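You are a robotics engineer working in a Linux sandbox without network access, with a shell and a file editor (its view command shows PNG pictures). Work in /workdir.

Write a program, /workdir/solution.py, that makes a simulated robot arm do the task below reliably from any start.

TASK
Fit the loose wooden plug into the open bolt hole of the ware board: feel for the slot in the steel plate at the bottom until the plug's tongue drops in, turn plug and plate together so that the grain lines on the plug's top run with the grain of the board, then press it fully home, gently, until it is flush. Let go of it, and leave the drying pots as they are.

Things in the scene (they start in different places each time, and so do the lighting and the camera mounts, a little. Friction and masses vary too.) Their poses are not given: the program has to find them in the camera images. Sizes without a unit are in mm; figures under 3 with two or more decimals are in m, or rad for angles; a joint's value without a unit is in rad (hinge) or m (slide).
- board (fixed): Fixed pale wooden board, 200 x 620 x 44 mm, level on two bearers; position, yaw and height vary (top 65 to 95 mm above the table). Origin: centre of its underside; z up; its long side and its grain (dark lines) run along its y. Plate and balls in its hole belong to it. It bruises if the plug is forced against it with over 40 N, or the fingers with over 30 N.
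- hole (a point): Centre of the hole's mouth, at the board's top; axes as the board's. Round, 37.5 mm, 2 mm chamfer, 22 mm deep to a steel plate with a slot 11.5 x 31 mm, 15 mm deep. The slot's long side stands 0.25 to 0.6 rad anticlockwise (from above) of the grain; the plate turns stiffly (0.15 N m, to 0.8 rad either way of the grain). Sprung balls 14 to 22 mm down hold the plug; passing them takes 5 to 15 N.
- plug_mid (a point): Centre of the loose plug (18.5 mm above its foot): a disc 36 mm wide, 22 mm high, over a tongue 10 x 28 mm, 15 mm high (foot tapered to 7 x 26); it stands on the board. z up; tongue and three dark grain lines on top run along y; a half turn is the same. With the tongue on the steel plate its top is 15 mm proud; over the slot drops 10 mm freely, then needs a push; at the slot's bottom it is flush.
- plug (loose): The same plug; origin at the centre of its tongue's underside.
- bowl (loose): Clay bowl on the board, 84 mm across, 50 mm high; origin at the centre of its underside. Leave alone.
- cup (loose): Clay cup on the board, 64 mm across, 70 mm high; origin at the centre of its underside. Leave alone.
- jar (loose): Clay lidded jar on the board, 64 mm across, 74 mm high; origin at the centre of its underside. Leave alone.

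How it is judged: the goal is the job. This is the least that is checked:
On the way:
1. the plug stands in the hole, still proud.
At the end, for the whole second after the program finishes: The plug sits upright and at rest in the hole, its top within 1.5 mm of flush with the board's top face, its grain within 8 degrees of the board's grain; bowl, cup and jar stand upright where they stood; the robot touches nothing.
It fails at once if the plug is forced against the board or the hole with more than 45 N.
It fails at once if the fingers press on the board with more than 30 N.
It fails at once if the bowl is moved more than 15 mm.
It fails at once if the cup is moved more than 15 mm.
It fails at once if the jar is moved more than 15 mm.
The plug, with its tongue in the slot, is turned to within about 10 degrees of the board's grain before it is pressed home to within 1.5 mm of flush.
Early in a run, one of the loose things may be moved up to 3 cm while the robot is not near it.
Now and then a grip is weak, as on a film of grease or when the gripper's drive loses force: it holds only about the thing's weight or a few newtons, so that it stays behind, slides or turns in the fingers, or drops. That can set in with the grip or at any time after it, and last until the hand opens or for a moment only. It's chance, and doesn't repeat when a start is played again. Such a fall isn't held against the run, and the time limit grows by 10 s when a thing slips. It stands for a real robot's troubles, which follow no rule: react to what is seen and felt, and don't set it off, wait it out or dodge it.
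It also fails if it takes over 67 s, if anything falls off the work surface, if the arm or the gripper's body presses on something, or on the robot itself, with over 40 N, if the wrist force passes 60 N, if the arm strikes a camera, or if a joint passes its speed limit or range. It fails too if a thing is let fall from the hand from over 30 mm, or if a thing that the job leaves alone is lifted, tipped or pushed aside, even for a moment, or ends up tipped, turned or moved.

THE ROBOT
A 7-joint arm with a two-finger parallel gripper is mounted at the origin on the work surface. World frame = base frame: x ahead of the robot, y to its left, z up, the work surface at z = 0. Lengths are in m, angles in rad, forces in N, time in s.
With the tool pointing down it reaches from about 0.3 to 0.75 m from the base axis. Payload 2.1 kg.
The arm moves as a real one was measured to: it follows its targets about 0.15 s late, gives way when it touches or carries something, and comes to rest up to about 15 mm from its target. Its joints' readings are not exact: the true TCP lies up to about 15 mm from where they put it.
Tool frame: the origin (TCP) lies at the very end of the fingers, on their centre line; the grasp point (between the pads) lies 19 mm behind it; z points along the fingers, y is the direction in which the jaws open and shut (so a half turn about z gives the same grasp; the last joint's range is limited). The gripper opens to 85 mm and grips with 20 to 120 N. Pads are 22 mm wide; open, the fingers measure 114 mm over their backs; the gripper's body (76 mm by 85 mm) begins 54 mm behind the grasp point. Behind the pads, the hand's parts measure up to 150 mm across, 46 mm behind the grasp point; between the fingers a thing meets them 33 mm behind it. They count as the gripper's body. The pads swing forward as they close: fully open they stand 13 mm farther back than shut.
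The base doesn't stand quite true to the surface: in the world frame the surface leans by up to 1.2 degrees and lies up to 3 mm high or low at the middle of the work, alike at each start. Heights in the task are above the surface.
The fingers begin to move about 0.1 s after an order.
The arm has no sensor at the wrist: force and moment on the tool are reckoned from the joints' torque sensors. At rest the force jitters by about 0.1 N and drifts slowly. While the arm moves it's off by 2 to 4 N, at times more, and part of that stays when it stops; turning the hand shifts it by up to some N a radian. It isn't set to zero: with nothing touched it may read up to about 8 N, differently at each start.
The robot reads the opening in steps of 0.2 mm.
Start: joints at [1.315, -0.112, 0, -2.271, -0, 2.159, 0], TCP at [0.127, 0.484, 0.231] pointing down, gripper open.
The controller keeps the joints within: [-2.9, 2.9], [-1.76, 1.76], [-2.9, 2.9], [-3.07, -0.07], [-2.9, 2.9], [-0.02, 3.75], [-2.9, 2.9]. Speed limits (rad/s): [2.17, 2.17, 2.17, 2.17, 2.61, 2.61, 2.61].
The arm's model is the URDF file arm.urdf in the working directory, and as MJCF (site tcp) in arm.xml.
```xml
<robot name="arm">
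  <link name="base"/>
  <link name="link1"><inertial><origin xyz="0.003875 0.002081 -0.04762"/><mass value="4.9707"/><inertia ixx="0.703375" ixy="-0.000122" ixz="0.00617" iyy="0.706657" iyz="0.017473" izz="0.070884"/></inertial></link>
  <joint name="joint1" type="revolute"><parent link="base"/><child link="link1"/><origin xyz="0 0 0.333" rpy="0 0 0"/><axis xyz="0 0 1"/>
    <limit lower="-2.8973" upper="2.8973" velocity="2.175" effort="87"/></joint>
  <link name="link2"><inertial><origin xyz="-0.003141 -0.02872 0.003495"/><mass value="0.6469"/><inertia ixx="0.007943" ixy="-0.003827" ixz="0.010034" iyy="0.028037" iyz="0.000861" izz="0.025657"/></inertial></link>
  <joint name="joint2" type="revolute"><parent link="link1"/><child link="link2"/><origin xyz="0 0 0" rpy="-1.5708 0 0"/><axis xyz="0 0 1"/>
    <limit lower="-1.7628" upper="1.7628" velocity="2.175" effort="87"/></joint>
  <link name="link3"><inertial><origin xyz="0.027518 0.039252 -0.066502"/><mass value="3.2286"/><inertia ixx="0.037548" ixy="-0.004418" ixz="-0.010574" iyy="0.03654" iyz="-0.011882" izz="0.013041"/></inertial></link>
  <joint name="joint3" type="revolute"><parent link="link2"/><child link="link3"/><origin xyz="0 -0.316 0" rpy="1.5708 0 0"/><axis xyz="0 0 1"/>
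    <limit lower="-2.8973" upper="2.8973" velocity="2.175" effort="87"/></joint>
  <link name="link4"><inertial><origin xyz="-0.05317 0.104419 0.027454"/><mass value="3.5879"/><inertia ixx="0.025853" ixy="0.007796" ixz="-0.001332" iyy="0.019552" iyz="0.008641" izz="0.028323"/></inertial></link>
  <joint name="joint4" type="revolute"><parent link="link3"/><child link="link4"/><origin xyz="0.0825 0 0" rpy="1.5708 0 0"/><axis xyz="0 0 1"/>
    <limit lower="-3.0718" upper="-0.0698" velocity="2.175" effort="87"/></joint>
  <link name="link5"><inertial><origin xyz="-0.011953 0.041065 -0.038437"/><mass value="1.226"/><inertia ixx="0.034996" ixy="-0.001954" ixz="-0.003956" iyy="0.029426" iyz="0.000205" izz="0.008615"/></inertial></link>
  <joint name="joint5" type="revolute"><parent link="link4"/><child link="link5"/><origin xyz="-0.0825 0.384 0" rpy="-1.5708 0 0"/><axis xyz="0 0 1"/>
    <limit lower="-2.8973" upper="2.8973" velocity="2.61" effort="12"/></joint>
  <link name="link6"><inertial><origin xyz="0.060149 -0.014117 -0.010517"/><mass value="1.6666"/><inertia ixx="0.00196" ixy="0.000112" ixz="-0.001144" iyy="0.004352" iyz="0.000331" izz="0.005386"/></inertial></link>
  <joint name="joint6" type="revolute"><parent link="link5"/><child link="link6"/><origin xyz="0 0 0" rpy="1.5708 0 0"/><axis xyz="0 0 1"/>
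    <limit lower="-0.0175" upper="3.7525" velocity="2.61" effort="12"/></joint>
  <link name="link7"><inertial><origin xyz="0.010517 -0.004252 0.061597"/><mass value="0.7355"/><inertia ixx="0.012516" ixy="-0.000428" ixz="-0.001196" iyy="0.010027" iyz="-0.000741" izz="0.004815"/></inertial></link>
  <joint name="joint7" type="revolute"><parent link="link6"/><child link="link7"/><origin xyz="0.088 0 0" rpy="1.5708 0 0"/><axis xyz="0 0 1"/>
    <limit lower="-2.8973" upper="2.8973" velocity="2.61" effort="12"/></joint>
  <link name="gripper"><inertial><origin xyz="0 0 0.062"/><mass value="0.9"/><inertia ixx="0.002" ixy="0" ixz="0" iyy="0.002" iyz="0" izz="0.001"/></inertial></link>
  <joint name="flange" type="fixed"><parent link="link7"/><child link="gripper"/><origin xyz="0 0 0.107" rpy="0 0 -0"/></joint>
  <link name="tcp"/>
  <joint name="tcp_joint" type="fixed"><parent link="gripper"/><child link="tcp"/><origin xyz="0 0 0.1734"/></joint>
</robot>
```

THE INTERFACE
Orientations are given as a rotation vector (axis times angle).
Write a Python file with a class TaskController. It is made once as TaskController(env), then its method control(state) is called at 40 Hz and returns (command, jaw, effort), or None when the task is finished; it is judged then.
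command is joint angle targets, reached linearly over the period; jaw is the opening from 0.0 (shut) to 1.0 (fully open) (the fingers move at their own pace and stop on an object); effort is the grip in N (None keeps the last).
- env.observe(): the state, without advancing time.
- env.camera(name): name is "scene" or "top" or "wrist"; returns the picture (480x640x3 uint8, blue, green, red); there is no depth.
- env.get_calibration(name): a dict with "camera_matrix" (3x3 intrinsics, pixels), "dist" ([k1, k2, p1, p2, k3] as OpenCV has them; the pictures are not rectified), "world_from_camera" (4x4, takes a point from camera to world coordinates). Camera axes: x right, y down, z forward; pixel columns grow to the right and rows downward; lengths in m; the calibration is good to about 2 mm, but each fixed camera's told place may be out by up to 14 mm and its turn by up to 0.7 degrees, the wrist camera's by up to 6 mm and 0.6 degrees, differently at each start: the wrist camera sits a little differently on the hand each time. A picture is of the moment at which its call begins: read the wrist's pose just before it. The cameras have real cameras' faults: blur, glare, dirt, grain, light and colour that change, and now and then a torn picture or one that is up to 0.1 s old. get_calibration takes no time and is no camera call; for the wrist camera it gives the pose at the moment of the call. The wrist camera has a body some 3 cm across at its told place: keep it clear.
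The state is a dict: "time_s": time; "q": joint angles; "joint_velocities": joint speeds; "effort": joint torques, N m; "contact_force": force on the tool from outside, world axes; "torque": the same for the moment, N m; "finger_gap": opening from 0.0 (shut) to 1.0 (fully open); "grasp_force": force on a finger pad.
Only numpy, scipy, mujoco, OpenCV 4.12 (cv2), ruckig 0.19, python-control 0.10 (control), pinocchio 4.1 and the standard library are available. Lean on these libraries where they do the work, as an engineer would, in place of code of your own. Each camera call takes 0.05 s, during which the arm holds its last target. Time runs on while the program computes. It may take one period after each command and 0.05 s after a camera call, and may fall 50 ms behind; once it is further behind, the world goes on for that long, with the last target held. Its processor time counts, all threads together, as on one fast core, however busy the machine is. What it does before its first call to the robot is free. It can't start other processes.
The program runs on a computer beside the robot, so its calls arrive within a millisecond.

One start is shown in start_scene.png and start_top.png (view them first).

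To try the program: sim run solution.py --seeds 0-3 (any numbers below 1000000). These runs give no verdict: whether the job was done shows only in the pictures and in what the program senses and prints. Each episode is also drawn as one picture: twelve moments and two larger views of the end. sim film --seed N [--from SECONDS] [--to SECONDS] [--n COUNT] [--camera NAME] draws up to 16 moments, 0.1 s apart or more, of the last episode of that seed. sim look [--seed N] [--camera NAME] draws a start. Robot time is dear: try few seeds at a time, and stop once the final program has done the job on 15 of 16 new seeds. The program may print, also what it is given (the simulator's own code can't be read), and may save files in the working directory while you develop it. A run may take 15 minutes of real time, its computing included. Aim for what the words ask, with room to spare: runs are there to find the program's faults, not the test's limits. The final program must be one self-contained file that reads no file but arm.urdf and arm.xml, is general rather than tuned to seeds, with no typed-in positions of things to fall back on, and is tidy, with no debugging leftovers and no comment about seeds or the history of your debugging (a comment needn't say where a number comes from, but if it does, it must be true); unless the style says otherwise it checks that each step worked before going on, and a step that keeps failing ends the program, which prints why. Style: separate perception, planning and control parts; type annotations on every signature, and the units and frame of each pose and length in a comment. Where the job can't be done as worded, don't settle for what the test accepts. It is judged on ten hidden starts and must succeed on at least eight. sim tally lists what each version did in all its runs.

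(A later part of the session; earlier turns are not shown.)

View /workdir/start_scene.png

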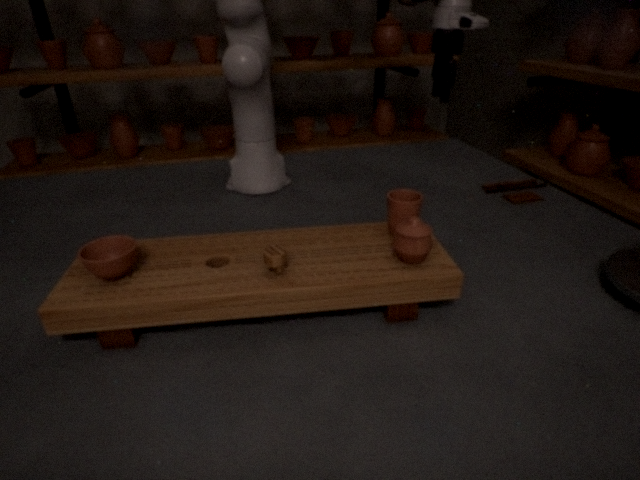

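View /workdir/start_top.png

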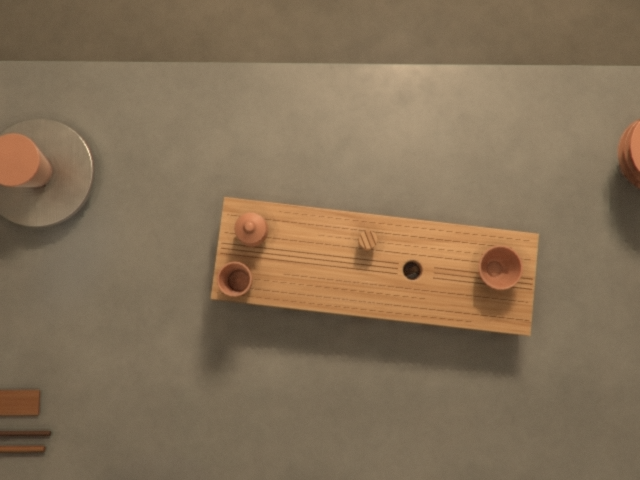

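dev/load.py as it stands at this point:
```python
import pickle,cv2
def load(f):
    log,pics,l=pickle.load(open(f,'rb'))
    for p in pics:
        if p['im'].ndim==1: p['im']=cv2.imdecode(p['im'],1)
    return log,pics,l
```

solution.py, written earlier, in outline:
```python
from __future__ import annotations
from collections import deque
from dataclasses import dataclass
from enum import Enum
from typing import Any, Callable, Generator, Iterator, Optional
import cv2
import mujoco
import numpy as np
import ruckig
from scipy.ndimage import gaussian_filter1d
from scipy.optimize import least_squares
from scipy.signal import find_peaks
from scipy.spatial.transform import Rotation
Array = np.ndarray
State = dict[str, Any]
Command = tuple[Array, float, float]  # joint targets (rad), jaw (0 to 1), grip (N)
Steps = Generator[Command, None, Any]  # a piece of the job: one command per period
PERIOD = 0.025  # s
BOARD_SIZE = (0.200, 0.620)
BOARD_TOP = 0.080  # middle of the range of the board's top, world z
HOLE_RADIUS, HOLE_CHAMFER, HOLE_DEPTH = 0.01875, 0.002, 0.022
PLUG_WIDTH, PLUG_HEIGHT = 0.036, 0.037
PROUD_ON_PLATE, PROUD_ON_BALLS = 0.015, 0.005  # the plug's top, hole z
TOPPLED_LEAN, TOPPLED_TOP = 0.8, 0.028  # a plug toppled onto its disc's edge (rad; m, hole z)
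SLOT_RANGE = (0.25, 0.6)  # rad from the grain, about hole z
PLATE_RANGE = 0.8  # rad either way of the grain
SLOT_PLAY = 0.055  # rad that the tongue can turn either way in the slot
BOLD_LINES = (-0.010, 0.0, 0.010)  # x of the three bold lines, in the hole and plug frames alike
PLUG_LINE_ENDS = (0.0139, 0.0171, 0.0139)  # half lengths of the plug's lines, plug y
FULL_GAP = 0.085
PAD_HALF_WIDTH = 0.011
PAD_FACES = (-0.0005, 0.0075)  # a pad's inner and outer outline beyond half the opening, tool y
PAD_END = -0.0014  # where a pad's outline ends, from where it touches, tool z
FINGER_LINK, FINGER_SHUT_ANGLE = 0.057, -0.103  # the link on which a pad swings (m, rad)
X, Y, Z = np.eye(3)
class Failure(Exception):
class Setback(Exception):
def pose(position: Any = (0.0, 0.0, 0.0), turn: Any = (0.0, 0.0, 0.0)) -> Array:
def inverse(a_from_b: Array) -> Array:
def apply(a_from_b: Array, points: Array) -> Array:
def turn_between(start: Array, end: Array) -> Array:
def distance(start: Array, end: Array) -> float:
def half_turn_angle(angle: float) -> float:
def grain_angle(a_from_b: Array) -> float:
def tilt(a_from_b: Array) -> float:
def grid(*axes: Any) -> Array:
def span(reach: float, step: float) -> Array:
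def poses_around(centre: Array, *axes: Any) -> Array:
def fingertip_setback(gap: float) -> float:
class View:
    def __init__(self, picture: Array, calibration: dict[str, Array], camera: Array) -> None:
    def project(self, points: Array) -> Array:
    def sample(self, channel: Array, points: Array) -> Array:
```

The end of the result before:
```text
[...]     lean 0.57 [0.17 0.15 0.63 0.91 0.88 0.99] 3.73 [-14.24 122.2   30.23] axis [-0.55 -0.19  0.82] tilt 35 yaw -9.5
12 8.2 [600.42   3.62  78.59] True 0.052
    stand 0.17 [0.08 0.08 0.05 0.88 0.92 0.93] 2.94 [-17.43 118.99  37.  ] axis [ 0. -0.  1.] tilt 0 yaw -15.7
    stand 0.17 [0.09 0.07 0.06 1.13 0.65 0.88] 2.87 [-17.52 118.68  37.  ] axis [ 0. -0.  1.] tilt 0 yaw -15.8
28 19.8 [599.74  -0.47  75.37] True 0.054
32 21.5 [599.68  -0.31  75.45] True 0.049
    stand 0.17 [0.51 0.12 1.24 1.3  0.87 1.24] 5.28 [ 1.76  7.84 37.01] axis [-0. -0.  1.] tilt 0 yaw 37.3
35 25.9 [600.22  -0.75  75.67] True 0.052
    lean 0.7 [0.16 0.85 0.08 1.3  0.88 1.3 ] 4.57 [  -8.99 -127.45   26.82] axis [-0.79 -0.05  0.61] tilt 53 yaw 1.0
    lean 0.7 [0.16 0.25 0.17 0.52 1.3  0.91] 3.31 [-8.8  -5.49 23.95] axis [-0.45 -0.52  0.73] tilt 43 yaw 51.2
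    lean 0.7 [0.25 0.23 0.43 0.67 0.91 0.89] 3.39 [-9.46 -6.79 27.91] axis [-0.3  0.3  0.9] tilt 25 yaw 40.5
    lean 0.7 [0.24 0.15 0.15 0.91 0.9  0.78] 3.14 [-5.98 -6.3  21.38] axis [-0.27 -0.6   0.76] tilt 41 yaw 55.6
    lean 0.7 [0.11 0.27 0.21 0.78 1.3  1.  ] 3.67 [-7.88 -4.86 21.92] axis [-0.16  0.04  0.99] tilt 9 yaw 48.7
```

```bash
cd /workdir; cat > dev/zoom.py <<'E'
import sys,pickle,time; sys.path.insert(0,'.');sys.path.insert(0,'dev')
from solution import *
from load import load
K=Kinematics();Z_=[]
for a in sys.argv[1:]:
  f,ii=a.split(':');log,pics,_=load(f);show=[int(i) for i in ii.split(',')];B=BoardTracker(pics[8]['board'])
  for i in range(8,max(show)+1):
    p=pics[i];v=View(p['im'],p['cal'],K.forward(p['st']['q'])@p['X'])
    if i<10: B.acquire(v);B.learn_grain(v)
    else: B.update(v)
    if i in show:
        c=B.pose[:3,3] if i>10 else apply(B.pose,np.array([.025,.155,.037]));o=np.clip(v.project(c).astype(int)-(80,70),0,(480,320))
        big=cv2.resize(p['im'][o[1]:o[1]+160,o[0]:o[0]+160],None,fx=4,fy=4,interpolation=cv2.INTER_CUBIC);big=cv2.convertScaleAbs(big,alpha=170/big.mean())
        for z,r,col in((0,.02075,(255,0,0)),(.015,.018,(0,255,0))):
            for q in v.project(apply(B.pose,ring(np.arange(30)*.2094)*r+z*Z)): cv2.circle(big,tuple(((q-o)*4+1.5).astype(int)),2,col,-1)
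        Z_.append(big)
while len(Z_)%3:Z_.append(Z_[0]*0)
cv2.imwrite('m.png',np.vstack([np.hstack(Z_[k:k+3]) for k in range(0,len(Z_),3)]))
E
python dev/zoom.py data/r2471390.pkl:10,23,50 data/r2472150.pkl:35; sim film --seed 0 --from 15.4 --to 17.5 --n 12 --camera scene
```

View /workdir/m.png

View /workdir/pics/film_8_0.png

```text
picture: /workdir/pics/part_2_0.png
```

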